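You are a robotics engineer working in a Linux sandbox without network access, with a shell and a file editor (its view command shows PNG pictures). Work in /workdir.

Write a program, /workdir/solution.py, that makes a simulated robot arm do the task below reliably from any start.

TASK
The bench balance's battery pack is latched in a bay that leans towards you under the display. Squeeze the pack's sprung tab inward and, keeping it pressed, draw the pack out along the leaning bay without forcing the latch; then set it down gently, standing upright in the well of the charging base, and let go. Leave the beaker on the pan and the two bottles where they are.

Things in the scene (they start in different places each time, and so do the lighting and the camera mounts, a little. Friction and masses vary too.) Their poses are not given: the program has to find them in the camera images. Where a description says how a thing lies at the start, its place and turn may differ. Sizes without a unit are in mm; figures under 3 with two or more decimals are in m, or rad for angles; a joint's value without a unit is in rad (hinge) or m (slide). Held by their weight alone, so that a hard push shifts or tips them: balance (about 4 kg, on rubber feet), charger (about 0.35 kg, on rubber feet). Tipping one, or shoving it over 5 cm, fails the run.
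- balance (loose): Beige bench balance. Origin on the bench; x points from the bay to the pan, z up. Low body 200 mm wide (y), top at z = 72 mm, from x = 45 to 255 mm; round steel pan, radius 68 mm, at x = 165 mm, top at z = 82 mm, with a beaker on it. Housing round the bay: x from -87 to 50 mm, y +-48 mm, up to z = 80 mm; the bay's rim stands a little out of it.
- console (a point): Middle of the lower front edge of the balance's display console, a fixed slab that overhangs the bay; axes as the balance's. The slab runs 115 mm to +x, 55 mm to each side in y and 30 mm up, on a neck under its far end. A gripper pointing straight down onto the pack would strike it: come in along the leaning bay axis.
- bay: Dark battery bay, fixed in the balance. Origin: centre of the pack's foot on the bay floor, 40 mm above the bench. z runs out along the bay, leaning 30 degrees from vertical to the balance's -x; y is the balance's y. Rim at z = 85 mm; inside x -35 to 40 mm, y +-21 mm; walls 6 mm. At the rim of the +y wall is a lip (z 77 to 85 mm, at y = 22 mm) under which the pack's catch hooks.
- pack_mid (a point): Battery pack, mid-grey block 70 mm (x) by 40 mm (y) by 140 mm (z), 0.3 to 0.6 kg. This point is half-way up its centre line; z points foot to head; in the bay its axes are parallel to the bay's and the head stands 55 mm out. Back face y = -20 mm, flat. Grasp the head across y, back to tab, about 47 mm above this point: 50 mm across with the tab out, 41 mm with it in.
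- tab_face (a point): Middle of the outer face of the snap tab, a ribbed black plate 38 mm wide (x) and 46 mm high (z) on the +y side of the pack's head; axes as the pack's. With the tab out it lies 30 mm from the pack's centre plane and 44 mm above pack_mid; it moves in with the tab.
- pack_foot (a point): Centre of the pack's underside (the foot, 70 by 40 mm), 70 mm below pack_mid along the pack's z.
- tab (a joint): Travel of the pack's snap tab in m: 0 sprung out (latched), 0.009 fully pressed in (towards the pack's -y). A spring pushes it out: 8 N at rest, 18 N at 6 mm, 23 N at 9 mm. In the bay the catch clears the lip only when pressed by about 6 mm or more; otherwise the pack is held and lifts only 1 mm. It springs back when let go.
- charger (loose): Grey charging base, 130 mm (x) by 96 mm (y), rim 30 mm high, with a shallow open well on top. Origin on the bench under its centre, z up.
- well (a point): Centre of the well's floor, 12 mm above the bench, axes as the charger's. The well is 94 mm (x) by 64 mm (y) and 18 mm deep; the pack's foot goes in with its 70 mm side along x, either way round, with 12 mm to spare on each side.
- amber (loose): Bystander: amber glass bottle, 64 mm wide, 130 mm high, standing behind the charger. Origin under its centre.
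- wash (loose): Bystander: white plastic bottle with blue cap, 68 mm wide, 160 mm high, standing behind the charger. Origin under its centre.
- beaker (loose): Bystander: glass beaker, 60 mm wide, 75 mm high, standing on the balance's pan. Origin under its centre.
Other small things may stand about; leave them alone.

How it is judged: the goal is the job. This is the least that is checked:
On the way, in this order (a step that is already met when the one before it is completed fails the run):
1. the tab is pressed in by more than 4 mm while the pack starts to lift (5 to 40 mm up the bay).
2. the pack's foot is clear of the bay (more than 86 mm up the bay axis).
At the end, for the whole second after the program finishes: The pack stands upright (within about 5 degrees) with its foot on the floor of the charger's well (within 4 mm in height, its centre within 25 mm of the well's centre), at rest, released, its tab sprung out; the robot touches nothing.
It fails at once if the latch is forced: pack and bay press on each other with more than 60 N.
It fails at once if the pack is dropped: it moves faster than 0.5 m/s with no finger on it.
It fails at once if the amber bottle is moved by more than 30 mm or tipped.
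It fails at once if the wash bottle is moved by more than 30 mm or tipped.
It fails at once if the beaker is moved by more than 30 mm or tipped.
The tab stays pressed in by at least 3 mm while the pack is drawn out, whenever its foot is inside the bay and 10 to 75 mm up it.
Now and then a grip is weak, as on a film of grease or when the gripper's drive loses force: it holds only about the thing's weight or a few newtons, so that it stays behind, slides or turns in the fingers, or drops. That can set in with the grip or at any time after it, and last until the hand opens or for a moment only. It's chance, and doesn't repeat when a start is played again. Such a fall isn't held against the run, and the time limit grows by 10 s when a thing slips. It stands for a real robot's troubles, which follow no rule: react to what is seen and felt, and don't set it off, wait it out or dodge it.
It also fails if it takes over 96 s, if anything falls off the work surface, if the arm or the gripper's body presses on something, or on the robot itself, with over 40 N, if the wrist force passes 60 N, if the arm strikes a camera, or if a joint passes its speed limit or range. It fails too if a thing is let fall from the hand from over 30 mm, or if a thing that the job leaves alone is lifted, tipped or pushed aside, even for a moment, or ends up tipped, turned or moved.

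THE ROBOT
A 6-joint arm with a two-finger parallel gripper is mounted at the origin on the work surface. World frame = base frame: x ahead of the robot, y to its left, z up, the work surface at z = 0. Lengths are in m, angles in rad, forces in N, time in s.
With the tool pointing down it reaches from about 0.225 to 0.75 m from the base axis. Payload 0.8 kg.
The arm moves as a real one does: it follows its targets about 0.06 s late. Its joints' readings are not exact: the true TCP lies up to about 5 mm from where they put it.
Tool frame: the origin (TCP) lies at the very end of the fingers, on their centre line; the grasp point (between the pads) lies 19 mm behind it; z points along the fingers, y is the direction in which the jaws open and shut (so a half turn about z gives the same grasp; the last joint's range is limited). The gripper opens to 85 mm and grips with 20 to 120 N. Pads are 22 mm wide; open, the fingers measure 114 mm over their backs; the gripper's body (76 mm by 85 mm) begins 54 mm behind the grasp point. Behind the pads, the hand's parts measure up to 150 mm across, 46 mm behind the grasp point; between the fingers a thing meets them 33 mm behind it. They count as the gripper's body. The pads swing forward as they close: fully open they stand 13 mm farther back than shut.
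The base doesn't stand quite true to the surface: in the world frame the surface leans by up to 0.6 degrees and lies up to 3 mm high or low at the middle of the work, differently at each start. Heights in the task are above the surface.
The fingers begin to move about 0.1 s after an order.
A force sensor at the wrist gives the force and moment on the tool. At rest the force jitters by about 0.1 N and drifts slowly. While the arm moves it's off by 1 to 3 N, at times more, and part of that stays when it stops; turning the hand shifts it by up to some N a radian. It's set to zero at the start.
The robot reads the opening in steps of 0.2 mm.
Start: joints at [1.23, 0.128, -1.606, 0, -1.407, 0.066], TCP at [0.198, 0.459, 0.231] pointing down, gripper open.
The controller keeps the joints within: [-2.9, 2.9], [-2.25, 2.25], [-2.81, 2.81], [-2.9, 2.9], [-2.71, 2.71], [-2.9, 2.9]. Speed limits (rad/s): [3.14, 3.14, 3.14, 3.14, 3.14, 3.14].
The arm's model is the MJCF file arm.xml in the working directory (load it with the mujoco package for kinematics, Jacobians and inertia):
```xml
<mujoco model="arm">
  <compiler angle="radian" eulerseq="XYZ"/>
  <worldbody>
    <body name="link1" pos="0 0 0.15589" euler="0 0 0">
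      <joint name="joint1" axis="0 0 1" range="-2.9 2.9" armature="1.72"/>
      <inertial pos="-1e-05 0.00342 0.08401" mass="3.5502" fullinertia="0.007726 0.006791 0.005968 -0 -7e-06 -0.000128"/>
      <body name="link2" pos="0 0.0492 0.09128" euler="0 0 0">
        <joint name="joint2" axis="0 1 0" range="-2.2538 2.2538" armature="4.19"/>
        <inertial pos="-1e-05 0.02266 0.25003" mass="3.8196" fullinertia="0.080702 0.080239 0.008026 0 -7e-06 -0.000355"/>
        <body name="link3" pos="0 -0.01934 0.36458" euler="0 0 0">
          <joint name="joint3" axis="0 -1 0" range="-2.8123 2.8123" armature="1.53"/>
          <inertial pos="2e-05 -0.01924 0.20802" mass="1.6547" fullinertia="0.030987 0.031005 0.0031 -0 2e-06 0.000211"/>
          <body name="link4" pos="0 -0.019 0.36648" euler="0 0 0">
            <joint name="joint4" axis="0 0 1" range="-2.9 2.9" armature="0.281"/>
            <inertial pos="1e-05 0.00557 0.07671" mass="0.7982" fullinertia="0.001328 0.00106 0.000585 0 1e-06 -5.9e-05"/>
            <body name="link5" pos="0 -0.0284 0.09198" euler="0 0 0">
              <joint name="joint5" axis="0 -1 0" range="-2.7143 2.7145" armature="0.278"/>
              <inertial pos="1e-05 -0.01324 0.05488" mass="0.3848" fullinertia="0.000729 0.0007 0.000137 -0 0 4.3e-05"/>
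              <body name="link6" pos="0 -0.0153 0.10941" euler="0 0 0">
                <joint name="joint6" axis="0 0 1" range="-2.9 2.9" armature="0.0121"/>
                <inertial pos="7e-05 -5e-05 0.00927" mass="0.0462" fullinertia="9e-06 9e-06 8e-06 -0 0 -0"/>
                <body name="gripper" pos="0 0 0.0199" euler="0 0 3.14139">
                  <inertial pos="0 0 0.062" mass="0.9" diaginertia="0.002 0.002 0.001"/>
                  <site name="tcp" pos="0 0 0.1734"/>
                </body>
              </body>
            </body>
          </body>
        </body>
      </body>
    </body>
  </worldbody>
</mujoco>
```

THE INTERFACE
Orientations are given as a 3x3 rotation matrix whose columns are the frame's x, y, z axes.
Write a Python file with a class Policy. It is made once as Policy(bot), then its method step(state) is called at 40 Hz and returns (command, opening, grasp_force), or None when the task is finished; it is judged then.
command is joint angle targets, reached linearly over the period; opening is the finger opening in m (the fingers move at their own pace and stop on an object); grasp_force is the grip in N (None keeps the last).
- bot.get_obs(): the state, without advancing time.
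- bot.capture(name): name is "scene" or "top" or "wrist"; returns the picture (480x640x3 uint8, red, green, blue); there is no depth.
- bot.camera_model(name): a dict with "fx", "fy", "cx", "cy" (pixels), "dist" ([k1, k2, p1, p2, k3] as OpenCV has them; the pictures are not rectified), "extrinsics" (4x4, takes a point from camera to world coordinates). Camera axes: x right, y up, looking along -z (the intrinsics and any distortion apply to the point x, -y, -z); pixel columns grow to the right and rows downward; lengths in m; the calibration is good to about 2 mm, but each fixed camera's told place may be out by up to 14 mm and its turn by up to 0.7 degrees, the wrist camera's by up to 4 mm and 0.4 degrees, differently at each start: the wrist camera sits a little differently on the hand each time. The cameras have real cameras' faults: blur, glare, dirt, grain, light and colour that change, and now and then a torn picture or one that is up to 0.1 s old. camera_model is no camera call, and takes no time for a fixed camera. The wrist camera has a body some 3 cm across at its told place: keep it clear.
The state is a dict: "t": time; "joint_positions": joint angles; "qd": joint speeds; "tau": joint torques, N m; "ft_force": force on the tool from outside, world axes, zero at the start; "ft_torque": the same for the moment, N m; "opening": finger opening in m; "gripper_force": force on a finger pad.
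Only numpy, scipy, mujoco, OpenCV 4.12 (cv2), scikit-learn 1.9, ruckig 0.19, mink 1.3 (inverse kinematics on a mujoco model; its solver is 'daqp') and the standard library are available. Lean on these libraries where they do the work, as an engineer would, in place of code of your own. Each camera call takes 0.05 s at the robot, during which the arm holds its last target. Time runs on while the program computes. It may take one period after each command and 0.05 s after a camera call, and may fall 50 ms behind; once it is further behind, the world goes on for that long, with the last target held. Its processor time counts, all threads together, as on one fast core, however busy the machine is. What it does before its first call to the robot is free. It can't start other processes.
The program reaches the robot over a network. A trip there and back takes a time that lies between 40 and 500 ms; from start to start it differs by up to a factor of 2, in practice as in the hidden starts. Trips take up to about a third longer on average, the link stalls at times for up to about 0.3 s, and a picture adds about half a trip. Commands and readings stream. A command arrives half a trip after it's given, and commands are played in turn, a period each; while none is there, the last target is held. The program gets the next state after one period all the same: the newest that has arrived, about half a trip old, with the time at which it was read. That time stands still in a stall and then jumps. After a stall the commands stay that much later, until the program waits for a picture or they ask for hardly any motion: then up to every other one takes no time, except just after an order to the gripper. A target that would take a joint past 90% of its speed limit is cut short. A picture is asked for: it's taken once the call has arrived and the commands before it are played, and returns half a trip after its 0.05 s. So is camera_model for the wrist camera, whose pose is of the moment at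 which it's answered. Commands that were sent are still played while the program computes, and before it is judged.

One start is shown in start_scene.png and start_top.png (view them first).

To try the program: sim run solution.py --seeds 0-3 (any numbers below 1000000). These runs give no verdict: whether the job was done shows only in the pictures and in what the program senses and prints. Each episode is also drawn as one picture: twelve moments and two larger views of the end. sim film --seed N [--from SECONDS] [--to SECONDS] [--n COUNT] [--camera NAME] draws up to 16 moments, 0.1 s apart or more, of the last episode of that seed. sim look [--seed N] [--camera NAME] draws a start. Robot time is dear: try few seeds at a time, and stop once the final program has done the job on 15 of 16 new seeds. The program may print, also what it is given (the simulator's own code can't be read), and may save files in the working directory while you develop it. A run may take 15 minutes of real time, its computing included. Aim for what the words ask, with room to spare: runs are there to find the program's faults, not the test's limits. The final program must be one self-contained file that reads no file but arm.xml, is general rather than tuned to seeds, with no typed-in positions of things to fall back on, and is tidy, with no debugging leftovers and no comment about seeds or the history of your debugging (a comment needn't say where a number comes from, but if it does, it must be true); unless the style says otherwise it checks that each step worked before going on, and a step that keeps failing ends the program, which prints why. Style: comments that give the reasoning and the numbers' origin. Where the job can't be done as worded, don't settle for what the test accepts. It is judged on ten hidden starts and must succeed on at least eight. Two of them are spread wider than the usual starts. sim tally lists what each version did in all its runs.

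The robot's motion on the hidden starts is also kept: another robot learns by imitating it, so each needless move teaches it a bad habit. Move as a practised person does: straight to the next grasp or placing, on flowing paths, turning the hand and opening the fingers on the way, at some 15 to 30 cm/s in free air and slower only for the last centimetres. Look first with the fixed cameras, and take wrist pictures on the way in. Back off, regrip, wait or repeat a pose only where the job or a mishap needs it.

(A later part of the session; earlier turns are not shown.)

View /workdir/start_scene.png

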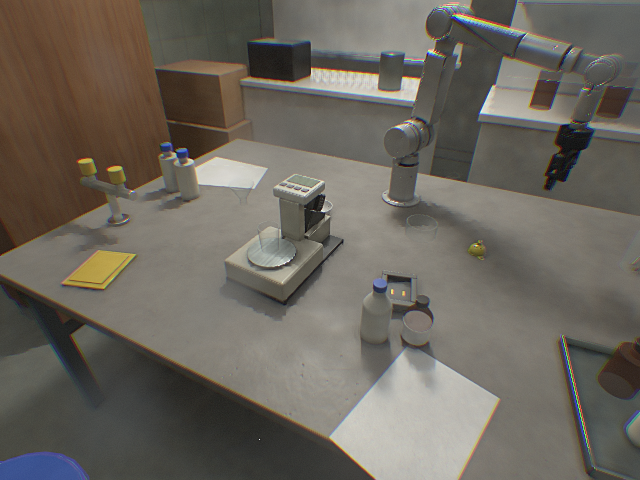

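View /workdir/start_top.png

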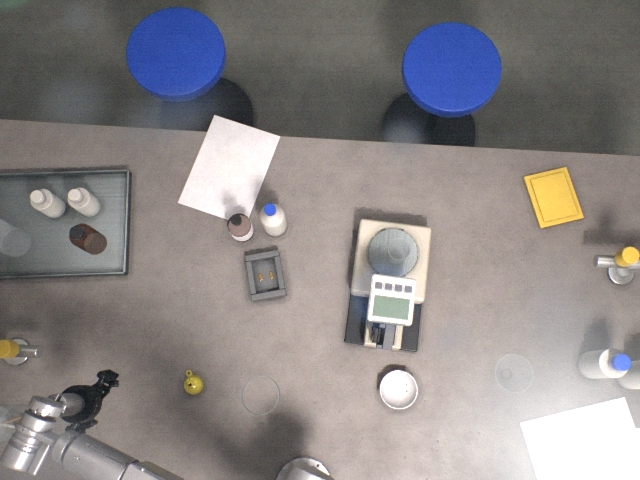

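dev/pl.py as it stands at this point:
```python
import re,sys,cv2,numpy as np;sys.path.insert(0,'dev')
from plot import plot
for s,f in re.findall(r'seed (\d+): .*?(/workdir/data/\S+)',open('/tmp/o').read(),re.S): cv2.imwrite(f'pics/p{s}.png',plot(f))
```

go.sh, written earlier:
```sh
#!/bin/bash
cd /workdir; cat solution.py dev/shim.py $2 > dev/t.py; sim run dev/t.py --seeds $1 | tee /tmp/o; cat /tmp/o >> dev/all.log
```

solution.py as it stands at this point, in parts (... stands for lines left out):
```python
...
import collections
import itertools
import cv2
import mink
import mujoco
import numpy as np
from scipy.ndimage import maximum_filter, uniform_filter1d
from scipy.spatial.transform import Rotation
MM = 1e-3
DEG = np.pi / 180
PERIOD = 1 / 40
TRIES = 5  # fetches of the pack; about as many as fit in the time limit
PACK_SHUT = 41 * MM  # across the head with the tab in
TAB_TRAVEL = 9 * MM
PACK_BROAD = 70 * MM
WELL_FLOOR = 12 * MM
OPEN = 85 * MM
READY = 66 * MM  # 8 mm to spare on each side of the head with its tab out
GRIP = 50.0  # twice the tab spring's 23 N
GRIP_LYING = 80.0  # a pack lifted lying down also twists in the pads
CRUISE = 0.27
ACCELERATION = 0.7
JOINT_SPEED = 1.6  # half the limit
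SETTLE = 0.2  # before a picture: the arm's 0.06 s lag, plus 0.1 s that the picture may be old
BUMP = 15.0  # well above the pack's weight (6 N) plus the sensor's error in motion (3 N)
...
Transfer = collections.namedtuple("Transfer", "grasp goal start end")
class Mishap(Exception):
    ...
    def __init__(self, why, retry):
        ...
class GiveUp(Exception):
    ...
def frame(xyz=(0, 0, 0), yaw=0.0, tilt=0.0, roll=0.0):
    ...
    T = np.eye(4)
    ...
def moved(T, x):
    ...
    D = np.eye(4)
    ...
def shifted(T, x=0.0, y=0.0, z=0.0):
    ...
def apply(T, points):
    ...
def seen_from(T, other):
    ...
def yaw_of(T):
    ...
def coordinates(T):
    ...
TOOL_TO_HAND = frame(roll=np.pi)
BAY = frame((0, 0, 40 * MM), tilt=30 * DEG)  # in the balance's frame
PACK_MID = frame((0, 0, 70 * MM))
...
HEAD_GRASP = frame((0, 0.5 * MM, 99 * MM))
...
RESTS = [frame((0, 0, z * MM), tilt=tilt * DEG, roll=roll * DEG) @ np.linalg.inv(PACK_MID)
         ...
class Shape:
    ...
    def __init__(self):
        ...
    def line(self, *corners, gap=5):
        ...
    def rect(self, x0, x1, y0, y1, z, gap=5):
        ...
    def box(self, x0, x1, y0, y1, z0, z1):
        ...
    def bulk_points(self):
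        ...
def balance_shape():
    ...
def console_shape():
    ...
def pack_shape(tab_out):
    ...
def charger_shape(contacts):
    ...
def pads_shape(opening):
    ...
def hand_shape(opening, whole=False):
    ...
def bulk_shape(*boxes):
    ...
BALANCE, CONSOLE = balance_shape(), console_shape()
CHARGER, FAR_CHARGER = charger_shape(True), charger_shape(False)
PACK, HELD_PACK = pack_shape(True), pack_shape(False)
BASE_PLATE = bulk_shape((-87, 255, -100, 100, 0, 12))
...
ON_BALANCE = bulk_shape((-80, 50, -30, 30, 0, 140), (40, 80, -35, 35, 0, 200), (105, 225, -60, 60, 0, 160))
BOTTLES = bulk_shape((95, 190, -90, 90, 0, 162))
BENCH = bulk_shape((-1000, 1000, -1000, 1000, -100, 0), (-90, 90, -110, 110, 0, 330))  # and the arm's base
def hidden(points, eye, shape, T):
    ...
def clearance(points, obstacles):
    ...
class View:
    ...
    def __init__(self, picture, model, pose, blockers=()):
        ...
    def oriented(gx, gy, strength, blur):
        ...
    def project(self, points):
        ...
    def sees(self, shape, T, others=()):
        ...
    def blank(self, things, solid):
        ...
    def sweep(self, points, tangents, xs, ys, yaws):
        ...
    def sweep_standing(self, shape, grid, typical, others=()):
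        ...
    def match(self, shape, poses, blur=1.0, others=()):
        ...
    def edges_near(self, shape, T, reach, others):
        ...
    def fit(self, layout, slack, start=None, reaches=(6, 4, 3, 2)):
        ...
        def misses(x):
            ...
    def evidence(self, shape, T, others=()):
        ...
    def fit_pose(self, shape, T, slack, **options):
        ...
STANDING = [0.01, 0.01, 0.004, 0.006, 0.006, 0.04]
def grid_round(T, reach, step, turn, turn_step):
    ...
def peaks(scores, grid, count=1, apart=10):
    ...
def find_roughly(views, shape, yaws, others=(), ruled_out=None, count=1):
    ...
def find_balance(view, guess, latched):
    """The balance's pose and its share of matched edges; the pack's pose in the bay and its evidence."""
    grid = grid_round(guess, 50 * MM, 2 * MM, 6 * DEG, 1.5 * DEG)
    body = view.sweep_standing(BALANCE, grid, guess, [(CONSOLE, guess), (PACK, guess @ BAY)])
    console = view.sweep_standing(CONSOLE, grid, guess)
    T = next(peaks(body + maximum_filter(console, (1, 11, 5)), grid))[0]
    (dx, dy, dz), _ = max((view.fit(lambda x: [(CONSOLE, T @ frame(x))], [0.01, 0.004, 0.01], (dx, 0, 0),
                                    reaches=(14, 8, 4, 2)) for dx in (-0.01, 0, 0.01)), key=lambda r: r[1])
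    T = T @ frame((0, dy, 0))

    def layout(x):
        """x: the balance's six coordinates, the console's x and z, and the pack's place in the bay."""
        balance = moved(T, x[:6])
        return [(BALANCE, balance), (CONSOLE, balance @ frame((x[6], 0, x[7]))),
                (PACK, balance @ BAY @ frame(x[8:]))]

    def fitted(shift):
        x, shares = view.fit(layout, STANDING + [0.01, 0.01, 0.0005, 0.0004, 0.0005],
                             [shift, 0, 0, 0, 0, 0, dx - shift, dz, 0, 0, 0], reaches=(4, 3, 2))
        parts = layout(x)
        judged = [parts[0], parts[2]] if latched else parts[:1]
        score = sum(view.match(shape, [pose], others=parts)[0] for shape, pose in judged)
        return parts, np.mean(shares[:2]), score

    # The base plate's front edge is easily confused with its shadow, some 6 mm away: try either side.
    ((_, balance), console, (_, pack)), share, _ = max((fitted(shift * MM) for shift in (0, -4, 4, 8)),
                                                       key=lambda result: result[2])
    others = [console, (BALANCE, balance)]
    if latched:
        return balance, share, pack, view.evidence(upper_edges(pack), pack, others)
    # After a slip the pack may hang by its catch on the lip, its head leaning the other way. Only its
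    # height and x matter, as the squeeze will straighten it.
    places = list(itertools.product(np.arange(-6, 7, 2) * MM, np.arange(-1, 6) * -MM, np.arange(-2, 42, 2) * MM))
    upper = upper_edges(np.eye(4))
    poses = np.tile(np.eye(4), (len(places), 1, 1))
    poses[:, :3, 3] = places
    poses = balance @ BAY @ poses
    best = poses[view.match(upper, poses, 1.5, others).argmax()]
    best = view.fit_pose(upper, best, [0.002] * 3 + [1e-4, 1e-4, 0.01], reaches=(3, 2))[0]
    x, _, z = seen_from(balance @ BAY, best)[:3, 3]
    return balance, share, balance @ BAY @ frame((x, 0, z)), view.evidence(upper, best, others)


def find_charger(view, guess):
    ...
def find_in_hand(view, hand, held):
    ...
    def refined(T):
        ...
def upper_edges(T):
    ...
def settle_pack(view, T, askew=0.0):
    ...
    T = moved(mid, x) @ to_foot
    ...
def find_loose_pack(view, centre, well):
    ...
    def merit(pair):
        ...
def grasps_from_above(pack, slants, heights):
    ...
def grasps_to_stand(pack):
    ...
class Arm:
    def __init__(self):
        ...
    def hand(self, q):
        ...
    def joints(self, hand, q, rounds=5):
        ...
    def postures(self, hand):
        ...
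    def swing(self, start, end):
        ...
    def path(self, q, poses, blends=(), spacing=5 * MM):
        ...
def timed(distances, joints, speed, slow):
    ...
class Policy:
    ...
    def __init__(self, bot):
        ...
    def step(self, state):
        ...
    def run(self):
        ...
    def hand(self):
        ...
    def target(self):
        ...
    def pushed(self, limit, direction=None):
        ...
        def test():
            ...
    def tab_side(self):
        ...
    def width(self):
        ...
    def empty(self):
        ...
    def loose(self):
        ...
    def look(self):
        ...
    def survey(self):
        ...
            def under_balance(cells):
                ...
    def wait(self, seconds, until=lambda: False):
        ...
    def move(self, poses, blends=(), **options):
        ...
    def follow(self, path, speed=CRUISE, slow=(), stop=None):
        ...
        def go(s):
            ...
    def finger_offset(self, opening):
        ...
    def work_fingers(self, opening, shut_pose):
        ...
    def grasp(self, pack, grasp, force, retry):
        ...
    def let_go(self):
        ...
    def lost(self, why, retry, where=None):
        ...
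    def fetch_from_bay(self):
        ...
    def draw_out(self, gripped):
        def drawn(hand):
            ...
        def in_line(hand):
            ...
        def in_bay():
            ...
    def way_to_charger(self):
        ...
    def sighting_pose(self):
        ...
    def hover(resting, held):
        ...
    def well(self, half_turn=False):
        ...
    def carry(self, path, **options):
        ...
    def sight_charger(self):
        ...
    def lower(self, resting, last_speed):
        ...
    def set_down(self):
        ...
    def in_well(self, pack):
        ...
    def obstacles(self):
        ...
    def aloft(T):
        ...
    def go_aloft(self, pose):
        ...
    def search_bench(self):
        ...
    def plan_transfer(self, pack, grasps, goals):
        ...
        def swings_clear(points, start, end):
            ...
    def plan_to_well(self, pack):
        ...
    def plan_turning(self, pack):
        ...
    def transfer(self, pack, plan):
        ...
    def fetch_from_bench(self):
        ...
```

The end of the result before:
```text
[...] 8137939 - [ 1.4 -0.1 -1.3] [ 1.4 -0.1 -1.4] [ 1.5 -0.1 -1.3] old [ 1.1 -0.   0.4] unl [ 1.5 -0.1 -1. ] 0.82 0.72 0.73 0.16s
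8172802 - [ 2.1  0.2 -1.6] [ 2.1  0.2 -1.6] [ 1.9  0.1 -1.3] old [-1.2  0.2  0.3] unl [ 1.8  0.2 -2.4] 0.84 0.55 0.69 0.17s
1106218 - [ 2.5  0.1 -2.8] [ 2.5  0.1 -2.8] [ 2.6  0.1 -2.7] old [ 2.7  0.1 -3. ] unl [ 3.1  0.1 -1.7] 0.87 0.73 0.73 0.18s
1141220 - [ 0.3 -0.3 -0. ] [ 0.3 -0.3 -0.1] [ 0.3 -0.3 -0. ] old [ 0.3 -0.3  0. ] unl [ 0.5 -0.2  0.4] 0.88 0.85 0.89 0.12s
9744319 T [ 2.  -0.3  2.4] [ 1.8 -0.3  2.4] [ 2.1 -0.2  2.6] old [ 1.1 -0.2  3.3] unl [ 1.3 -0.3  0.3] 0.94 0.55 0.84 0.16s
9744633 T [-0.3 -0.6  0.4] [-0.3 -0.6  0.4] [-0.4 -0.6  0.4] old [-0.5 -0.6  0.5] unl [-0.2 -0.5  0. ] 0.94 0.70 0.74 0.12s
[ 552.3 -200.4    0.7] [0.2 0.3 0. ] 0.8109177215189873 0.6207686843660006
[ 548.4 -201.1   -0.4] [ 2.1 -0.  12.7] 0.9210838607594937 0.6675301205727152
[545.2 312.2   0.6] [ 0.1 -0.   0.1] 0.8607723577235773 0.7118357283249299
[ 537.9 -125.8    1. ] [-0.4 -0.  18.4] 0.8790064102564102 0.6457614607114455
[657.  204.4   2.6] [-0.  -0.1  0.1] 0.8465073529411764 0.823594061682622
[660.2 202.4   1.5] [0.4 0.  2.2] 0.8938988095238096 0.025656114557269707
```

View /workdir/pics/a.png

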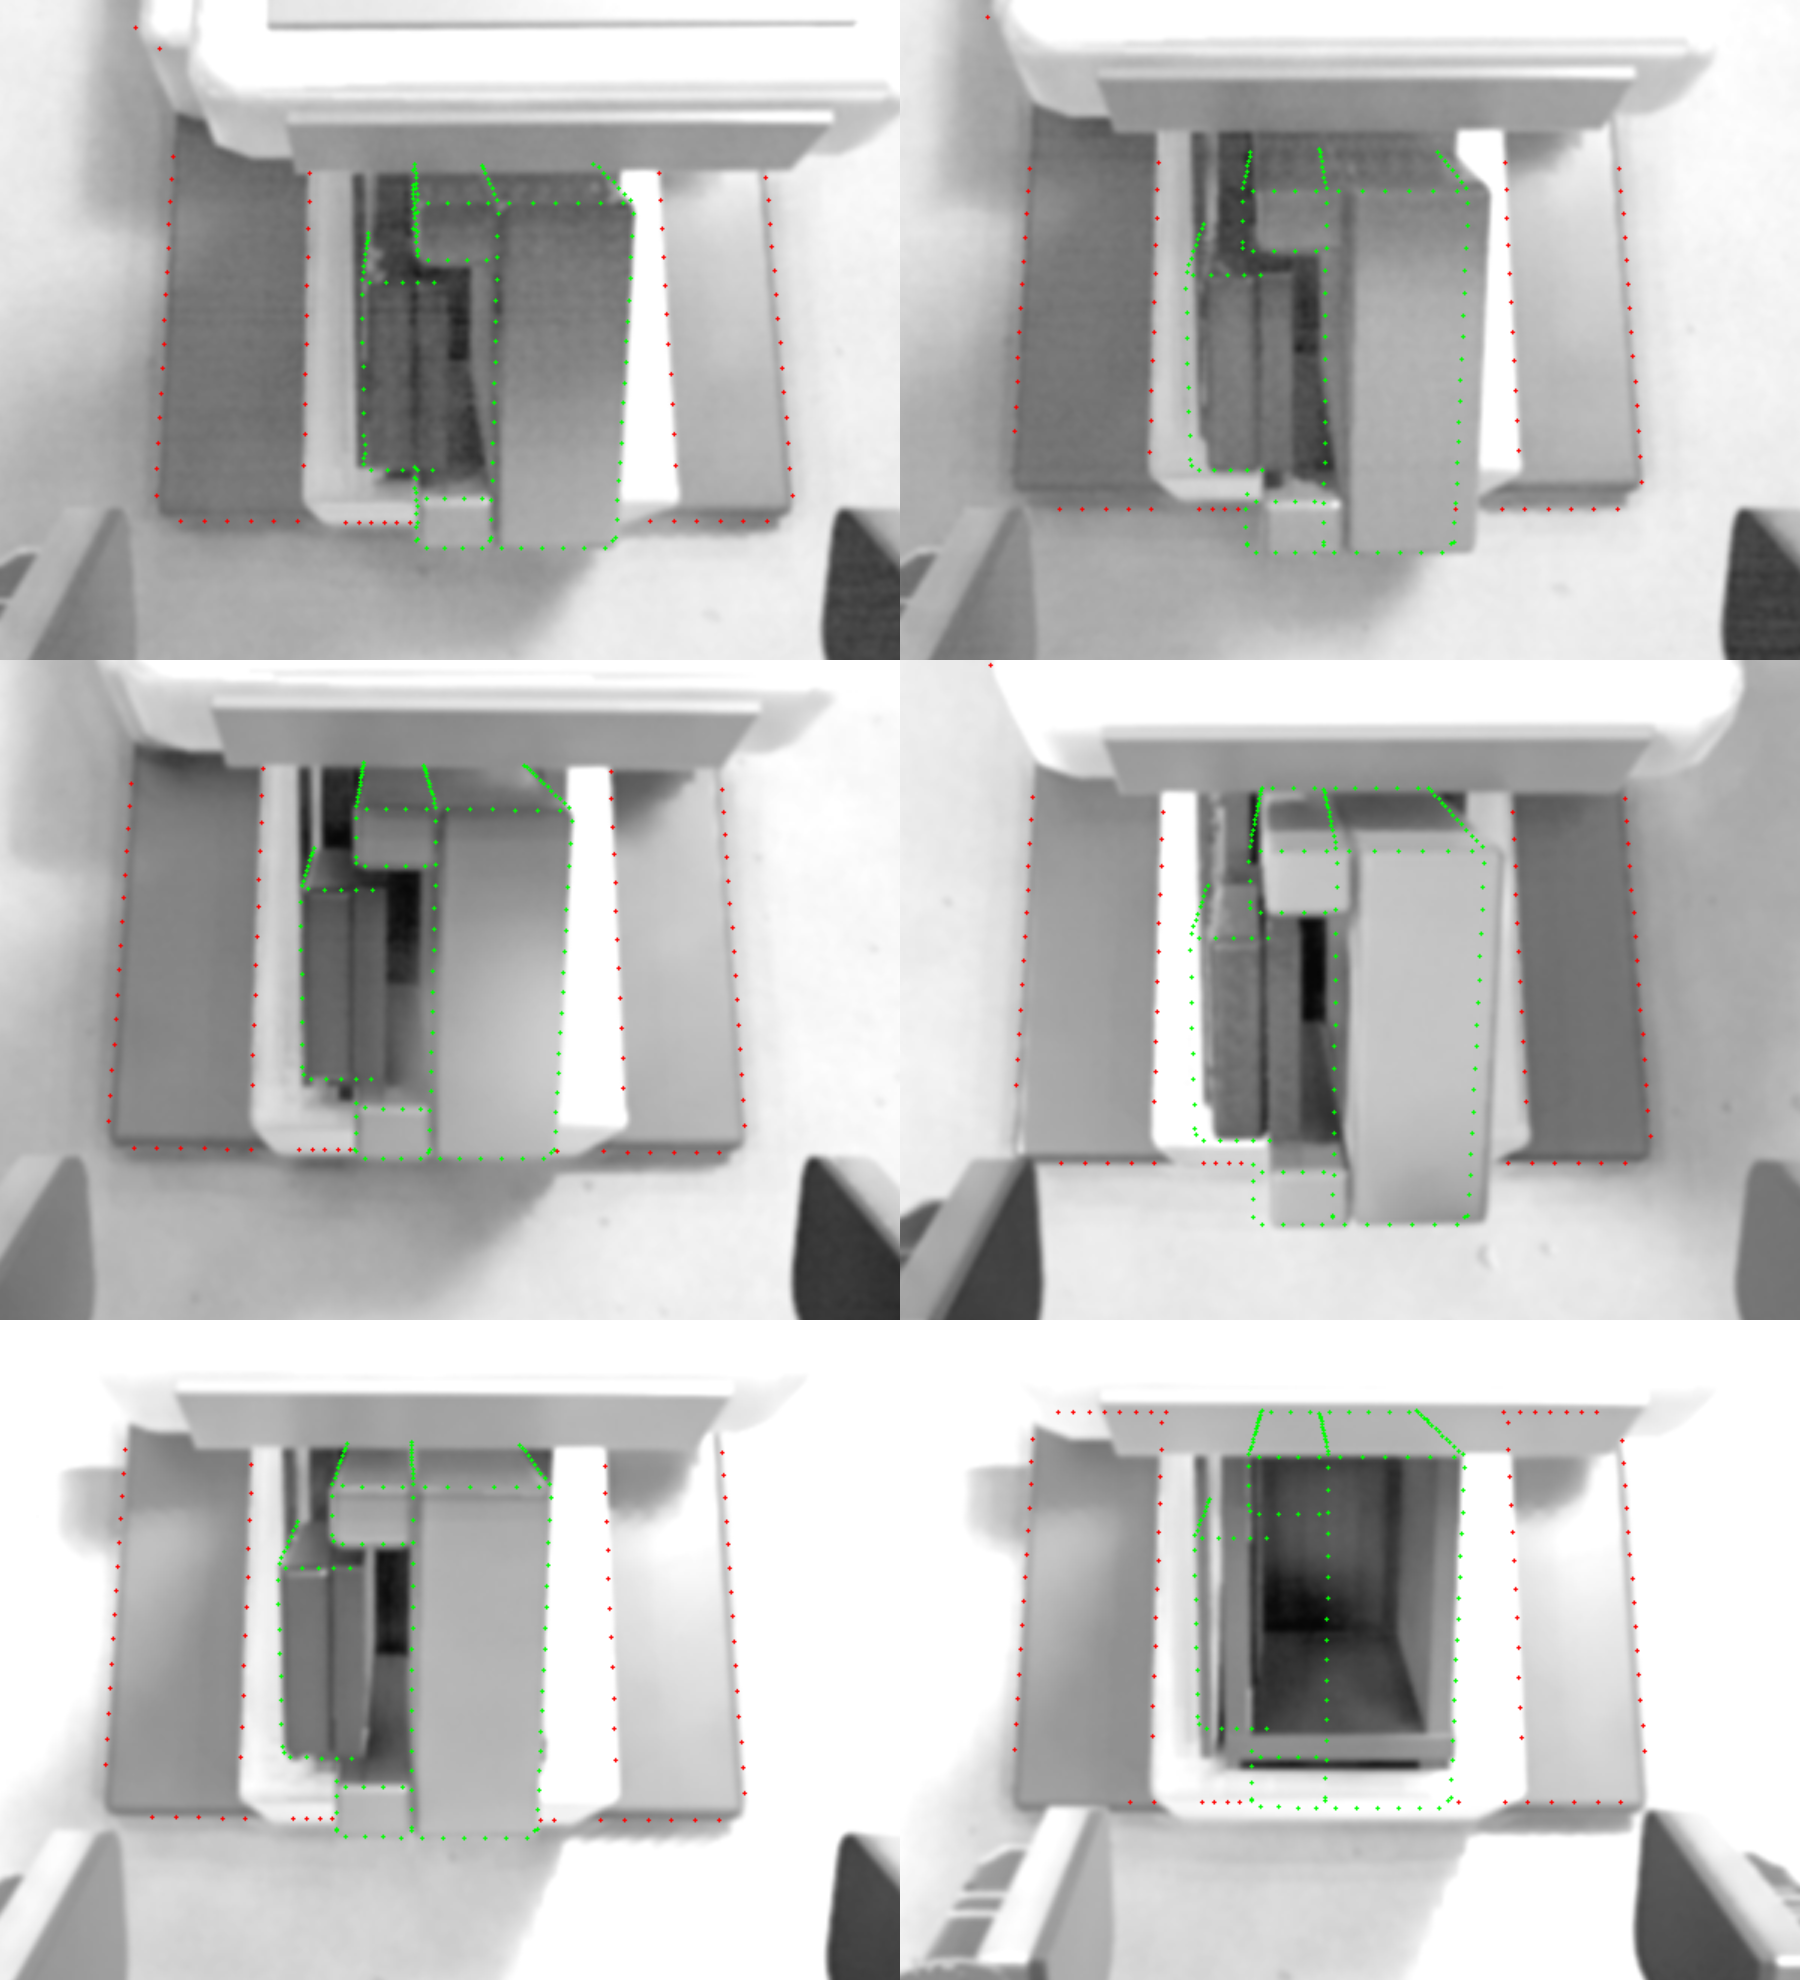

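```bash
cd /workdir; python - <<'E'
s=open('solution.py').read()
s=s.replace('''    return balance, share, balance @ BAY @ frame((x, 0, z)), view.evidence(upper, best, others)''','''    # The height comes from the head's apparent size alone: err by 3 mm on the side away from the palm.
    return balance, share, balance @ BAY @ frame((x, 0, z + 3 * MM)), view.evidence(upper, best, others)''')
open('solution.py','w').write(s)
E
sed -n '/^# -* the job/,$p' solution.py; wc solution.py; awk 'length>120{print FILENAME": "FNR}' solution.py
```

```bash
cd /workdir; dev/go.sh 30-37 | grep -v drawn; python dev/pl.py
```

```text
# ---------------------------------------------------------------- the job

class Policy:
    """The job is written as generators, which yield once for each control period."""

    def __init__(self, bot):
        self.bot, self.arm = bot, Arm()
        self.state = self.q = None
        self.opening, self.grip = OPEN, GRIP
        self.lens = self.mount = None  # the wrist camera's model, and its pose in the hand
        self.balance = self.charger = None
        self.other_chargers = []  # the fixed cameras' next best guesses
        self.charger_seen = False  # with the wrist camera
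        self.latched_evidence = None  # how well the pack showed in the bay, in this light
        self.may_have_fallen = False  # the pack left the fingers where the bay might not catch it
        self.held = None  # the pack's pose in the hand
        self.lost_at = None  # the hand's pose when the pack last went missing
        self.job = self.run()

    def step(self, state):
        self.state = state
        if self.q is None:
            self.q = np.array(state["joint_positions"])
        try:
            next(self.job)
        except StopIteration:
            return None
        return self.q, self.opening, self.grip

    def run(self):
        try:
            self.survey()
            fetch = self.fetch_from_bay
            for _ in range(TRIES):
                try:
                    yield from fetch()
                    if self.held is not None:
                        yield from self.set_down()
                    print("Done: the pack stands in the well.")
                    return
                except Mishap as mishap:
                    print(f"At {self.state['t']:.1f} s: {mishap}.")
                    fetch = mishap.retry
            raise GiveUp(f"the pack is not in the well after {TRIES} tries")
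        except GiveUp as reason:
            print(f"Giving up: {reason}.")

    # ------------------------------------------------------------ senses

    def hand(self):
        return self.arm.hand(self.state["joint_positions"])

    def target(self):
        return self.arm.hand(self.q)

    def pushed(self, limit, direction=None):
        """A test for the force having grown by limit from now, in all or along a direction."""
        start = np.array(self.state["ft_force"])

        def test():
            change = self.state["ft_force"] - start
            return (np.linalg.norm(change) if direction is None else change @ direction) > limit
        return test

    def tab_side(self):
        """+1 or -1 for the finger that is on the tab; 0 if the pack is held by its narrow sides."""
        return round(self.held[1, 1])

    def width(self):
        return PACK_SHUT if self.tab_side() else PACK_BROAD

    def empty(self):
        return self.state["opening"] < self.width() - 6 * MM

    def loose(self):
        """The fingers stand further apart than with the tab in by the 6 mm that clear the lip."""
        return self.state["opening"] > self.width() + 2.5 * MM

    def look(self):
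        """A wrist picture, once the arm is still."""
        picture = self.bot.capture("wrist")
        self.state = self.bot.get_obs()
        hand = self.hand()
        return View(picture, self.lens, hand @ self.mount, [(hand_shape(self.state["opening"]), hand)])

    def survey(self):
        """Find balance and charger with the fixed cameras, and the wrist camera's place on the hand."""
        for _ in range(3):
            views = []
            for name in ("top", "scene"):
                model = self.bot.camera_model(name)
                views.append(View(self.bot.capture(name), model, model["extrinsics"]))
            # The bay leans towards the robot, so the balance's x points more or less ahead.
            (self.balance, score), = find_roughly(views, BALANCE, np.arange(-60, 61, 2) * DEG, [CONSOLE])

            def under_balance(cells):
                x, y, _ = apply(np.linalg.inv(self.balance), cells).transpose(2, 0, 1)
                return (abs(x - 0.085) < 0.21) & (abs(y) < 0.14)  # its outline, and 40 mm more

            chargers = find_roughly(views, FAR_CHARGER, np.arange(-88, 89, 4) * DEG,
                                    ruled_out=under_balance, count=4)
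            if min(score, chargers[0][1]) > 0.2:
                break
        else:
            raise GiveUp("the fixed cameras don't show the balance and the charger")
        self.charger, *self.other_chargers = [pose for pose, _ in chargers]

        # The wrist camera is up to 4 mm off its told place, and the pack has 1 mm of play in the bay.
        # Where the pads appear in the picture gives the camera's place relative to them.
        self.lens = self.bot.camera_model("wrist")
        told = seen_from(self.hand(), self.lens["extrinsics"])
        pads = pads_shape(self.state["opening"])
        for _ in range(3):
            error, share = View(self.bot.capture("wrist"), self.lens, told).fit_pose(
                pads, np.eye(4), [0.003] * 3 + [0.004] * 3, reaches=(16, 10, 5, 3, 2))
            if share > 0.7:
                self.mount = seen_from(error, told)
                return
        print("The pads don't show clearly: using the wrist camera's told place.")
        self.mount = told

    # ------------------------------------------------------------ moves

    def wait(self, seconds, until=lambda: False):
        for _ in range(round(seconds / PERIOD)):
            if until():
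                return True
            yield
        return until()

    def move(self, poses, blends=(), **options):
        return (yield from self.follow(self.arm.path(self.q, poses, blends), **options))

    def follow(self, path, speed=CRUISE, slow=(), stop=None):
        """Run along a path. Returns False if stop() cut the move short. Without a stop() of its
        own the move is through free air, and a bump ends the job."""
        if path is None:
            raise GiveUp("the arm can't reach where it has to go")
        distances, joints = path
        test = stop or self.pushed(2 * BUMP)

        def go(s):
            self.q = np.array([np.interp(s, distances, column) for column in joints.T])

        last = 0.0
        for s in timed(distances, joints, speed, slow):
            if test():
                # Brake along the path at three times the usual rate.
                for stride in np.arange(s - last, 0, -3 * ACCELERATION * PERIOD**2)[1:]:
                    last += stride
                    go(last)
                    yield
                if stop is None:
                    raise GiveUp("the hand ran into something")
                return False
            go(s)
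            last = s
            yield
        return True

    def finger_offset(self, opening):
        """Where the hand should be, relative to its place with the fingers shut, for the pads not to
        drag the pack as the tab moves: the back pad stays on the back, and as the pads swing (13 mm
        in all, about 1.5 mm of that over the tab's travel) the hand moves the other way."""
        out = np.clip(opening - PACK_SHUT, 0, TAB_TRAVEL) * abs(self.tab_side())
        return frame((0, self.tab_side() * out / 2, -out / 6))

    def work_fingers(self, opening, shut_pose):
        """Move the fingers at 60 mm/s, with the hand keeping to finger_offset()."""
        start = self.opening
        ramp = np.linspace(start, opening, int(abs(opening - start) / (0.06 * PERIOD)) + 2)
        # The fingers follow an order 0.1 s late, the arm 0.06 s: so the arm is told two periods later.
        for now, before in zip(np.r_[ramp, opening, opening], np.r_[start, start, ramp]):
            self.opening = float(now)
            q = self.arm.joints(shut_pose @ self.finger_offset(before), self.q)
            self.q = self.q if q is None else q
            yield

    def grasp(self, pack, grasp, force, retry):
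        """Come in along the fingers and squeeze. If that gives no firm hold, back out again."""
        self.held, self.grip = np.linalg.inv(grasp), force
        self.opening = READY if self.tab_side() else OPEN
        start, shut = self.target(), pack @ grasp
        there = shut @ self.finger_offset(self.opening)
        why = "the hand met something on its way to the pack"
        # Be in line before the fingertips are level with the head, some 40 mm before the end.
        if (yield from self.move([there @ frame((0, 0, 65 * MM)), there], [20 * MM], speed=0.18,
                                 slow=[(-15 * MM, 0, 0.06)], stop=self.pushed(10))):
            why = "the squeeze stays too weak to hold the pack"
            for _ in range(2):
                yield from self.work_fingers(self.width() - 11 * MM, shut)
                # A second allows for the link's longest trip and a stall.
                yield from self.wait(1.0, lambda: self.empty() or self.state["gripper_force"] > 0.7 * force)
                missed = self.empty()
                if not missed and not self.loose():
                    return
                yield from self.let_go()
                if missed:
                    why, retry = "there is nothing between the fingers", self.fetch_from_bench
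                    break
                print(f"At {self.state['t']:.1f} s: the squeeze is weak; gripping again.")
        yield from self.move([there @ frame((0, 0, 65 * MM)), start], [20 * MM], speed=0.18, stop=lambda: False)
        raise self.lost(why, retry)

    def let_go(self):
        ready = READY if self.tab_side() else OPEN
        yield from self.work_fingers(ready, self.target())
        if not (yield from self.wait(1.5, lambda: self.state["opening"] > ready - 10 * MM)):
            raise GiveUp("the fingers don't open")

    def lost(self, why, retry, where=None):
        self.held, self.opening = None, OPEN
        self.lost_at = self.hand() if where is None else where
        return Mishap(why, retry)

    # ------------------------------------------------------------ steps

    def fetch_from_bay(self):
        """Squeeze the tab, draw the pack out and carry it to above the charger."""
        # 210 mm up the bay the camera sees console, pack and base plate, and the fingers are 55 mm
        # from the console: twice what the fixed cameras may be out.
        yield from self.move([self.balance @ BAY @ frame((0, 0, 210 * MM))])
        yield from self.wait(SETTLE)
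        for _ in range(3):
            balance, share, pack, evidence = find_balance(self.look(), self.balance, self.latched_evidence is None)
            if share > 0.55:
                break
        else:
            raise GiveUp("the wrist camera doesn't show the balance")
        if self.latched_evidence is None:
            self.latched_evidence = evidence
            # The fixed cameras are out by about as much at the charger as they were here.
            self.charger = shifted(self.charger, *(balance - self.balance)[:2, 3])
        elif evidence < 0.4 * self.latched_evidence and self.may_have_fallen:
            raise self.lost("the pack isn't in the bay", self.fetch_from_bench)
        self.balance, self.may_have_fallen = balance, False
        yield from self.grasp(pack, HEAD_GRASP, GRIP, self.fetch_from_bay)
        yield from self.draw_out(pack @ HEAD_GRASP)

    def draw_out(self, gripped):
        def drawn(hand):
            return seen_from(gripped, hand)[2, 3]

        def in_line(hand):
            return np.linalg.norm(seen_from(gripped, hand)[:2, 3]) < 10 * MM

        def in_bay():
            return in_line(self.hand()) and drawn(self.hand()) < 80 * MM

        jammed = self.pushed(2 * BUMP)
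        for _ in range(3):
            # The pack lies on the bay's lower wall: ease it 2 mm into the 5 mm of play. Its foot is clear
            # after 86 mm; the path bends only after 105 mm, in case it has slid in the fingers.
            done = drawn(self.target())
            axis = [(gripped @ frame((2 * MM, 0, z)), blend) for z, blend in ((0.03, 0.01), (0.14, 0.035))
                    if z > done + 5 * MM and in_line(self.target())]
            poses, blends = zip(*axis, *self.way_to_charger())
            # Slowly until the catch is past the 8 mm lip.
            if (yield from self.move(poses, blends, slow=[(0, 8 * MM - done, 0.04), (0, 0.09 - done, 0.13)],
                                     stop=lambda: self.empty() or jammed() or (in_bay() and self.loose()))):
                return
            stuck, where = jammed(), self.hand()
            yield from self.wait(0.4)  # for the readings to catch up
            if self.empty():
                self.may_have_fallen = drawn(where) > 80 * MM
                raise self.lost("the pack slipped from the fingers",
                                self.fetch_from_bay if in_line(where) else self.fetch_from_bench, where)
            if stuck and not in_line(self.hand()):
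                raise GiveUp("the pack ran into something")
            if stuck or (in_bay() and self.loose()):
                break
        # Don't draw it on with the tab out, and don't let it fall: lower it until the bay carries it.
        # It may have slid down already, so the touch can come at any height: go slowly.
        yield from self.move([gripped], speed=0.015, stop=self.pushed(8, gripped[:3, 2]))
        yield from self.let_go()
        raise self.lost("the pack jammed or its tab came out", self.fetch_from_bay)

    def way_to_charger(self):
        """(pose, blend) pairs from the top of the pull to just short of the well."""
        sighting = self.sighting_pose()
        there = seen_from(self.balance, sighting)
        # Round the console's front corner, the foot 160 mm up, above what stands about on the bench.
        corner = self.balance @ frame((-0.11, np.sign(there[1, 3]) * 0.125, 0.26), yaw_of(there) / 3, 12 * DEG)
        return [(corner, 0.07), (sighting, 0)]

    def sighting_pose(self):
        """Short of the well, on the balance's side and in front, away from the bottles. From straight
        above it the pack would hide all but the charger's far end from the camera."""
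        side = np.sign(seen_from(self.charger, self.balance)[1, 3])
        return self.hover(self.well() @ frame((-30 * MM, side * 70 * MM, 0)), self.held)

    @staticmethod
    def hover(resting, held):
        """The hand's pose with the pack 58 mm above where it is to rest. That is 40 mm above the
        well's rim, which is as far as the pack can slide in the fingers and still be held."""
        return shifted(resting @ np.linalg.inv(held), z=58 * MM)

    def well(self, half_turn=False):
        """The pack's pose when it stands in the well."""
        return self.charger @ frame((0, 0, WELL_FLOOR), np.pi * half_turn)

    def carry(self, path, **options):
        bumped = self.pushed(2 * BUMP)
        if not (yield from self.follow(path, stop=lambda: self.empty() or bumped(), **options)):
            if self.empty():
                raise self.lost("the pack slipped from the fingers", self.fetch_from_bench)
            raise GiveUp("the pack ran into something")

    def sight_charger(self):
        """Measure the pack in the hand, and the charger if it is in view."""
        while True:
            yield from self.wait(SETTLE)
            for _ in range(3):
                view, hand = self.look(), self.hand()
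                if self.empty():
                    raise self.lost("the pack slipped from the fingers", self.fetch_from_bench)
                self.held = find_in_hand(view, hand, self.held)
                view.blockers.append((HELD_PACK, hand @ self.held))
                if view.sees(CHARGER, self.charger).mean() > 0.4:
                    charger, share = find_charger(view, self.charger)
                    if share > 0.42:
                        self.charger, self.charger_seen = charger, True
                if self.charger_seen:
                    return
            if not self.other_chargers:
                raise GiveUp("the wrist camera doesn't show the charger")
            print("The charger isn't here: trying the next likeliest place.")
            self.charger = self.other_chargers.pop(0)
            sighting = self.sighting_pose()
            over = [self.aloft(self.target()), self.aloft(sighting), sighting]
            yield from self.carry(self.arm.path(self.q, over, [0.06, 0.06]))

    def lower(self, resting, last_speed):
        """Lower the pack to that pose until it touches, at last_speed for the last 3 cm.
        Returns whether it got all the way down."""
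        seat = resting @ np.linalg.inv(self.held)
        # The height is known to about 3 mm, so it creeps from 4 mm above. The arm gives up to 6 N per
        # mm and a touch is acted on some 0.3 s late: at 8 mm/s that adds about 15 N.
        touched = self.pushed(5, np.array([0, 0, 1]))
        yield from self.move([shifted(seat, z=40 * MM), shifted(seat, z=-8 * MM)], [15 * MM], speed=0.15,
                             slow=[(-36 * MM, 0, last_speed), (-12 * MM, 0, 0.008)],
                             stop=lambda: touched() or self.empty())
        if self.empty():
            raise self.lost("the pack slipped from the fingers", self.fetch_from_bench)
        return self.hand()[2, 3] < seat[2, 3] + 7 * MM

    def set_down(self):
        """Lower the pack into the well until it touches, let go, and check that it stands."""
        for _ in range(3):
            yield from self.sight_charger()
            start = self.target()
            standing = self.well(seen_from(self.charger, self.hand() @ self.held)[0, 0] < 0)
            if (yield from self.lower(standing, 0.035)):
                break
            print(f"At {self.state['t']:.1f} s: the pack touched too high.")
            back = [shifted(self.target(), z=start[2, 3] - self.target()[2, 3]), start]
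            yield from self.move(back, [15 * MM], speed=0.15, stop=self.empty)
        else:
            raise GiveUp("the pack won't go down into the well")
        yield from self.let_go()
        self.held = None
        yield from self.move([self.target() @ frame((0, 0, 65 * MM))], speed=0.18)
        yield from self.wait(SETTLE)
        for _ in range(2):
            view = self.look()
            for askew in (0, 0.3 * DEG, 2 * DEG):
                pack, evidence = settle_pack(view, standing, askew)
                if evidence > 0.25 and self.in_well(pack):
                    return
        raise self.lost("the pack doesn't stand in the well", self.fetch_from_bench)

    def in_well(self, pack):
        """Upright and inside the rim; on the rim it would be 18 mm higher."""
        T = seen_from(self.charger, pack)
        return T[2, 2] > np.cos(6 * DEG) and abs(T[:2, 3]).max() < 18 * MM and T[2, 3] < WELL_FLOOR + 9 * MM

    # ------------------------------------------------------------ after a fall

    def obstacles(self):
        return ([(shape, self.balance) for shape in (BALANCE, CONSOLE, BASE_PLATE, ON_BALANCE)]
                + [(CHARGER, self.charger), (BOTTLES, self.charger), (BENCH, np.eye(4))])

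    @staticmethod
    def aloft(T):
        """T at a height where the hand, and a pack in it, pass over the console."""
        return shifted(T, z=max(0.0, 0.31 - T[2, 3]))

    def go_aloft(self, pose):
        """Rise, and go to a pose above everything."""
        path = self.arm.path(self.q, [self.aloft(self.target()), pose], [0.08])
        postures = [] if path else self.arm.postures(pose)
        if postures:
            yield from self.move([self.aloft(self.target())])
            path = self.arm.swing(self.q, min(postures, key=lambda q: abs(q - self.q).max()))
        yield from self.follow(path)

    def search_bench(self):
        """Look down from over where the pack was lost, then from round about, until both the pack
        and the charger, which the fall may have shifted, have shown."""
        pack, evidence, charger_shown = None, -1, False
        for spot in (shifted(self.lost_at, x=0.06), self.charger, shifted(self.lost_at, x=0.22),
                     shifted(self.lost_at, x=-0.08)):
            place = spot[:2, 3] * min(1, 0.66 / np.hypot(*spot[:2, 3]))  # the arm's reach at this height
            lookout = self.aloft(frame((*place, 0), yaw_of(self.charger)))
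            yield from self.go_aloft(lookout)
            yield from self.wait(SETTLE)
            view = self.look()
            if view.sees(CHARGER, self.charger).mean() > 0.8:
                charger, share = find_charger(view, self.charger)
                if share > 0.4:
                    self.charger, self.charger_seen = charger, True
                charger_shown = self.charger_seen
            if evidence < 0.55:
                view.blank(view.blockers + [(CONSOLE, self.balance), (BALANCE, self.balance)], solid=True)
                view.blank([(CHARGER, self.charger), (BASE_PLATE, self.balance)], solid=False)
                found = find_loose_pack(view, lookout, self.well())
                pack, evidence = max(found, (pack, evidence), key=lambda pair: pair[1])
            if evidence >= 0.55 and charger_shown:
                break
        if evidence < 0.35 or not charger_shown:
            raise GiveUp("the fallen pack and the charger can't both be found")
        return pack

    def plan_transfer(self, pack, grasps, goals):
        """The best of the grasps for taking the pack to one of the goal poses, or None."""
        obstacles, plans = self.obstacles(), []

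        def swings_clear(points, start, end):
            return all(clearance(apply(self.arm.hand(q), points), obstacles) > 10 * MM
                       for q in np.linspace(start, end, 12))

        for grasp in grasps:
            held, pick = np.linalg.inv(grasp), pack @ grasp
            before = pick @ frame((0, 0, 90 * MM))
            bulk = hand_shape(READY if round(held[1, 1]) else OPEN, whole=True).bulk_points()
            laden = np.r_[bulk, apply(held, PACK.bulk_points())]
            room = min(clearance(apply(T, bulk), obstacles)
                       for T in (before, pick, shifted(pick, z=0.07), shifted(pick, z=0.14)))
            starts = [(q, self.arm.path(q, [before, pick, self.aloft(pick)], spacing=15 * MM))
                      for q in (self.arm.postures(self.aloft(before)) if room > 2 * MM else ())
                      if swings_clear(bulk, self.q, q)]
            # Leave the elbow 0.1 rad, as the pick's pose will be corrected from close by.
            starts = [(q, path[1]) for q, path in starts if path and path[1][:, 2].min() > -2.66]
            for goal in goals if starts else ():
                seat = goal @ grasp
                least = min(room, *(clearance(apply(shifted(seat, z=z), bulk), obstacles) for z in (0, 0.07, 0.14)))
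                for end in self.arm.postures(self.aloft(seat)) if least > 2 * MM else ():
                    down = self.arm.path(end, [shifted(seat, z=-10 * MM)], spacing=15 * MM)
                    for start, up in starts if down else ():
                        if swings_clear(laden, up[-1], end):
                            travel = abs(np.diff(np.vstack([self.q, up, down[1]]), axis=0)).max(1).sum()
                            # Little joint travel, up to 15 mm of room, and a steep pick, which keeps
                            # the wrist above whatever else stands about.
                            cost = travel - 0.5 * min(least / MM, 15) - 10 * pick[2, 2]
                            plans.append((cost, Transfer(grasp, goal, start, end)))
        return min(plans, key=lambda plan: plan[0], default=(0, None))[1]

    def plan_to_well(self, pack):
        return self.plan_transfer(pack, grasps_to_stand(pack), [self.well(), self.well(half_turn=True)])

    def plan_turning(self, pack):
        """For a pack whose head can't be taken at a slant: lay it down again with the head towards
        the robot, where it lies now if that will do, or else close by."""
        middle = (pack @ PACK_MID)[:3, 3] * (1, 1, 0)
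        rest = max(RESTS[1:], key=lambda T: T[2, :3] @ pack[2, :3])  # the same side stays underneath
        things = [thing for thing in self.obstacles() if thing[0] is not BENCH]
        shifts = ((0, 0), (-0.06, 0), (0, 0.06), (0, -0.06), (-0.06, 0.06), (-0.06, -0.06), (0.09, 0), (0.18, 0))
        # The head points a little to one side, as the last joint can't always make a full half turn.
        for (dx, dy), aside in itertools.product(shifts, (22 * DEG, -22 * DEG)):
            place = middle + (dx, dy, 0)
            goal = frame(place, np.arctan2(-place[1], -place[0]) + aside - np.arctan2(*rest[1::-1, 2])) @ rest
            if clearance(apply(goal, PACK.bulk_points()), things) > 8 * MM:
                plan = self.plan_transfer(pack, grasps_from_above(pack, (90,), (65, 90, 115)), [goal])
                if plan and self.plan_to_well(goal):
                    return plan
        return None

    def transfer(self, pack, plan):
        """Pick the pack up from the bench and carry it to above the plan's goal."""
        yield from self.move([self.aloft(self.target())])
        yield from self.follow(self.arm.swing(self.q, plan.start))
        self.opening = OPEN
        yield from self.move([pack @ plan.grasp @ frame((0, 0, 90 * MM))])
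        yield from self.wait(SETTLE)
        view = self.look()
        pack, evidence = max((settle_pack(view, pack, askew * DEG) for askew in (0, 1, 5)), key=lambda pair: pair[1])
        if evidence < 0.2:
            raise self.lost("the pack isn't where it seemed to lie", self.fetch_from_bench)
        yield from self.grasp(pack, plan.grasp, GRIP_LYING, self.fetch_from_bench)
        yield from self.carry(self.arm.path(self.q, [self.aloft(self.target())]), slow=[(0, 15 * MM, 0.08)])
        yield from self.carry(self.arm.swing(self.q, plan.end))
        yield from self.carry(self.arm.path(self.q, [self.hover(plan.goal, self.held)]))

    def fetch_from_bench(self):
        """Find the fallen pack, pick it up and carry it, upright, to above the charger."""
        pack = yield from self.search_bench()
        if self.in_well(pack):
            return
        plan = self.plan_to_well(pack)
        turning = None if plan or pack[2, 2] > 0.7 else self.plan_turning(pack)
        if turning:
            yield from self.transfer(pack, turning)
            yield from self.wait(SETTLE)
            flat = yield from self.lower(turning.goal, 0.02)  # slowly: something small may lie there
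            yield from self.let_go()
            if not flat:
                raise self.lost("the pack came to lie on something", self.fetch_from_bench)
            pack, self.held = turning.goal, None
            yield from self.move([self.aloft(self.target())])
            plan = self.plan_to_well(pack)
        if not plan:
            raise GiveUp("the pack lies where the hand can't take it")
        yield from self.transfer(pack, plan)
 1216  8033 61882 solution.py
```

```text
seed 30: ran (14.77 s, 0.97 s of it while the program computed)
  peaks (forces smoothed over 0.04 s; joint_speed as a share of its limit): {'wrist_N': 6.75, 'joint_speed': 0.27}
  printed:
    /workdir/data/r_1799221811601569.pkl
    find_balance [ 7.5 -1.9 -0.3 -0.3 -0.6  0.3] [-0.2 -0.1  0.1  0.   0.   0. ] 0.84 0.44
    find_in_hand [-1.5  0.4 -1.4 -0.1 -0.6 -0. ] 0.49
    find_charger [-0.7 -1.7 -4.1  0.1  0.  -0.3] 0.55
    let_go t 11.4 foot [-0.2  0.3 16.2  0.   0.   0. ] [-2.4  0.5  4.1]
    settle [ 3.  -0.5  4.3 -0.2 -1.1 -0.3] 0.65
    in_well [ 3.  -0.5 16.3 -0.2 -1.1 -0.3]
    Done: the pack stands in the well.
seed 31: ran (16.71 s, 0.96 s of it while the program computed)
  peaks (forces smoothed over 0.04 s; joint_speed as a share of its limit): {'wrist_N': 10.97, 'joint_speed': 0.37}
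  printed:
    /workdir/data/r_1799221811596781.pkl
    find_balance [-6.2 -0.3  0.4 -0.2 -0.4 -0.6] [-0.1 -0.   0.1 -0.  -0.   0. ] 0.9 0.57
    find_in_hand [ 0.1  0.5 -0.4 -0.1 -0.5  0.1] 0.55
    find_charger [ 0.9 -1.4  1.8 -0.  -0.  -0.5] 0.69
    let_go t 13.3 foot [ 0.5  0.1 12.7  0.  -0.1  0. ] [-1.4 -0.4  0.9]
    settle [ 3.2 -0.7 -0.9  0.1 -1.2 -0.1] 0.52
    in_well [ 3.2 -0.7 11.1  0.1 -1.2 -0.1]
    Done: the pack stands in the well.
seed 32: ran (16.07 s, 1.04 s of it while the program computed)
  peaks (forces smoothed over 0.04 s; joint_speed as a share of its limit): {'wrist_N': 10.14, 'joint_speed': 0.3}
  printed:
    /workdir/data/r_1799221811654571.pkl
    find_balance [  9.9 -14.2   1.3   0.1  -0.3  -0.5] [-0.4  0.6  0.1 -0.  -0.   0. ] 0.9 0.74
    find_in_hand [ 0.4  0.3 -1.2  0.1 -0.2 -0.1] 0.57
    find_charger [-2.7  5.5 -0.3  0.1 -0.  -0.1] 0.6
    let_go t 12.6 foot [ 0.2 -0.  12.5 -0.  -0.   0. ] [-1.1 -0.2 -0.1]
    settle [-0.3 -3.4  0.6 -1.2  0.5  0.8] 0.64
    in_well [-0.3 -3.4 12.6 -1.2  0.5  0.8]
    Done: the pack stands in the well.
seed 33: ran (16.42 s, 0.9 s of it while the program computed)
  peaks (forces smoothed over 0.04 s; joint_speed as a share of its limit): {'wrist_N': 13.87, 'joint_speed': 0.28}
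  printed:
    /workdir/data/r_1799221811684859.pkl
    find_balance [10.7 -3.   1.8 -0.2 -0.8  0.3] [-0.2 -0.   0.3  0.   0.   0. ] 0.86 0.69
    find_in_hand [-2.8  0.7 -0.7  0.   0.6  0. ] 0.58
    find_charger [-4.1  2.2 -3.4 -0.  -0.  -0.9] 0.74
    let_go t 12.9 foot [ 0.5  0.1 14.9  0.  -0.1  0. ] [-1.5 -0.5  2.8]
    settle [ 2.1 -0.7 -0.3 -0.3 -0.6 -0.5] 0.72
    in_well [ 2.1 -0.7 11.7 -0.3 -0.6 -0.5]
    Done: the pack stands in the well.
seed 34: ran (15.52 s, 0.91 s of it while the program computed)
  peaks (forces smoothed over 0.04 s; joint_speed as a share of its limit): {'wrist_N': 12.44, 'joint_speed': 0.41}
  printed:
    /workdir/data/r_1799221835218949.pkl
    find_balance [ 7.6  5.4 -0.9 -0.3 -0.4 -0.1] [-0.  -0.3 -0.1 -0.   0.   0. ] 0.84 0.7
    find_in_hand [-0.6  0.4  0.4 -0.2  0.   0.2] 0.57
    find_charger [ 5.7 -7.1 -1.4 -0.1 -0.   0.5] 0.79
    let_go t 12.1 foot [ 0.  -0.  11.9 -0.  -0.   0. ] [-1.   0.2  2.1]
    settle [ 1.3 -2.  -1.8 -0.4 -0.4 -0.2] 0.55
    in_well [ 1.3 -2.  10.2 -0.4 -0.4 -0.2]
    Done: the pack stands in the well.
seed 35: ran (17.61 s, 1.07 s of it while the program computed)
  peaks (forces smoothed over 0.04 s; joint_speed as a share of its limit): {'wrist_N': 10.63, 'joint_speed': 0.37}
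  printed:
    /workdir/data/r_1799221836995973.pkl
    find_balance [ 2.9  1.7 -0.2  0.1 -0.1  0. ] [ 0.2 -0.  -0.   0.  -0.   0. ] 0.88 0.73
    find_in_hand [-0.   0.7 -0.8  0.1 -0.3  0.1] 0.6
    find_charger [ 0.4 -4.8  3.3  0.  -0.  -1. ] 0.85
    let_go t 14.2 foot [ 0.4  0.  11.4  0.  -0.1  0. ] [-1.2 -0.6  1.7]
    settle [ 2.5 -0.8 -0.1  0.4 -0.5  0.2] 0.63
    in_well [ 2.5 -0.8 11.9  0.4 -0.5  0.2]
    Done: the pack stands in the well.
seed 36: ran (15.85 s, 1.09 s of it while the program computed)
  peaks (forces smoothed over 0.04 s; joint_speed as a share of its limit): {'wrist_N': 11.21, 'joint_speed': 0.44}
  printed:
    /workdir/data/r_1799221836906870.pkl
    find_balance [ 7.6 -8.7  3.4 -0.1 -0.4  0.4] [-0.   0.3  0.1 -0.   0.  -0. ] 0.78 0.77
    find_in_hand [-1.1  0.3  0.3 -0.1  0.1  0.3] 0.59
    find_charger [-2.5  3.2  0.3  0.   0.   0.6] 0.67
    let_go t 12.4 foot [ 0.5 -0.4 15.2 -0.1 -0.1  0. ] [-1.3  0.3  0.9]
    settle [ 1.8 -1.7  2.4  0.  -0.3  0.4] 0.66
    in_well [ 1.8 -1.7 14.4  0.  -0.3  0.4]
    Done: the pack stands in the well.
seed 37: ran (17.45 s, 0.88 s of it while the program computed)
  peaks (forces smoothed over 0.04 s; joint_speed as a share of its limit): {'wrist_N': 11.16, 'joint_speed': 0.42}
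  printed:
    /workdir/data/r_1799221837553198.pkl
    find_balance [ -6.4 -11.8   1.7  -0.7  -0.4  -0.4] [-0.1  0.   0.2  0.   0.  -0. ] 0.9 0.91
    find_in_hand [-1.3  0.5 -0.9 -0.1 -0.   0. ] 0.65
    find_charger [-3.   9.1 -1.5  0.1 -0.  -0.3] 0.73
    let_go t 13.9 foot [ 0.5  0.2 11.4  0.  -0.1  0. ] [-0.8  0.4  0.8]
    settle [ 3.1 -1.  -1.  -0.8 -0.5  0.5] 0.73
    in_well [ 3.1 -1.  11.  -0.8 -0.5  0.5]
    Done: the pack stands in the well.
8 run
```

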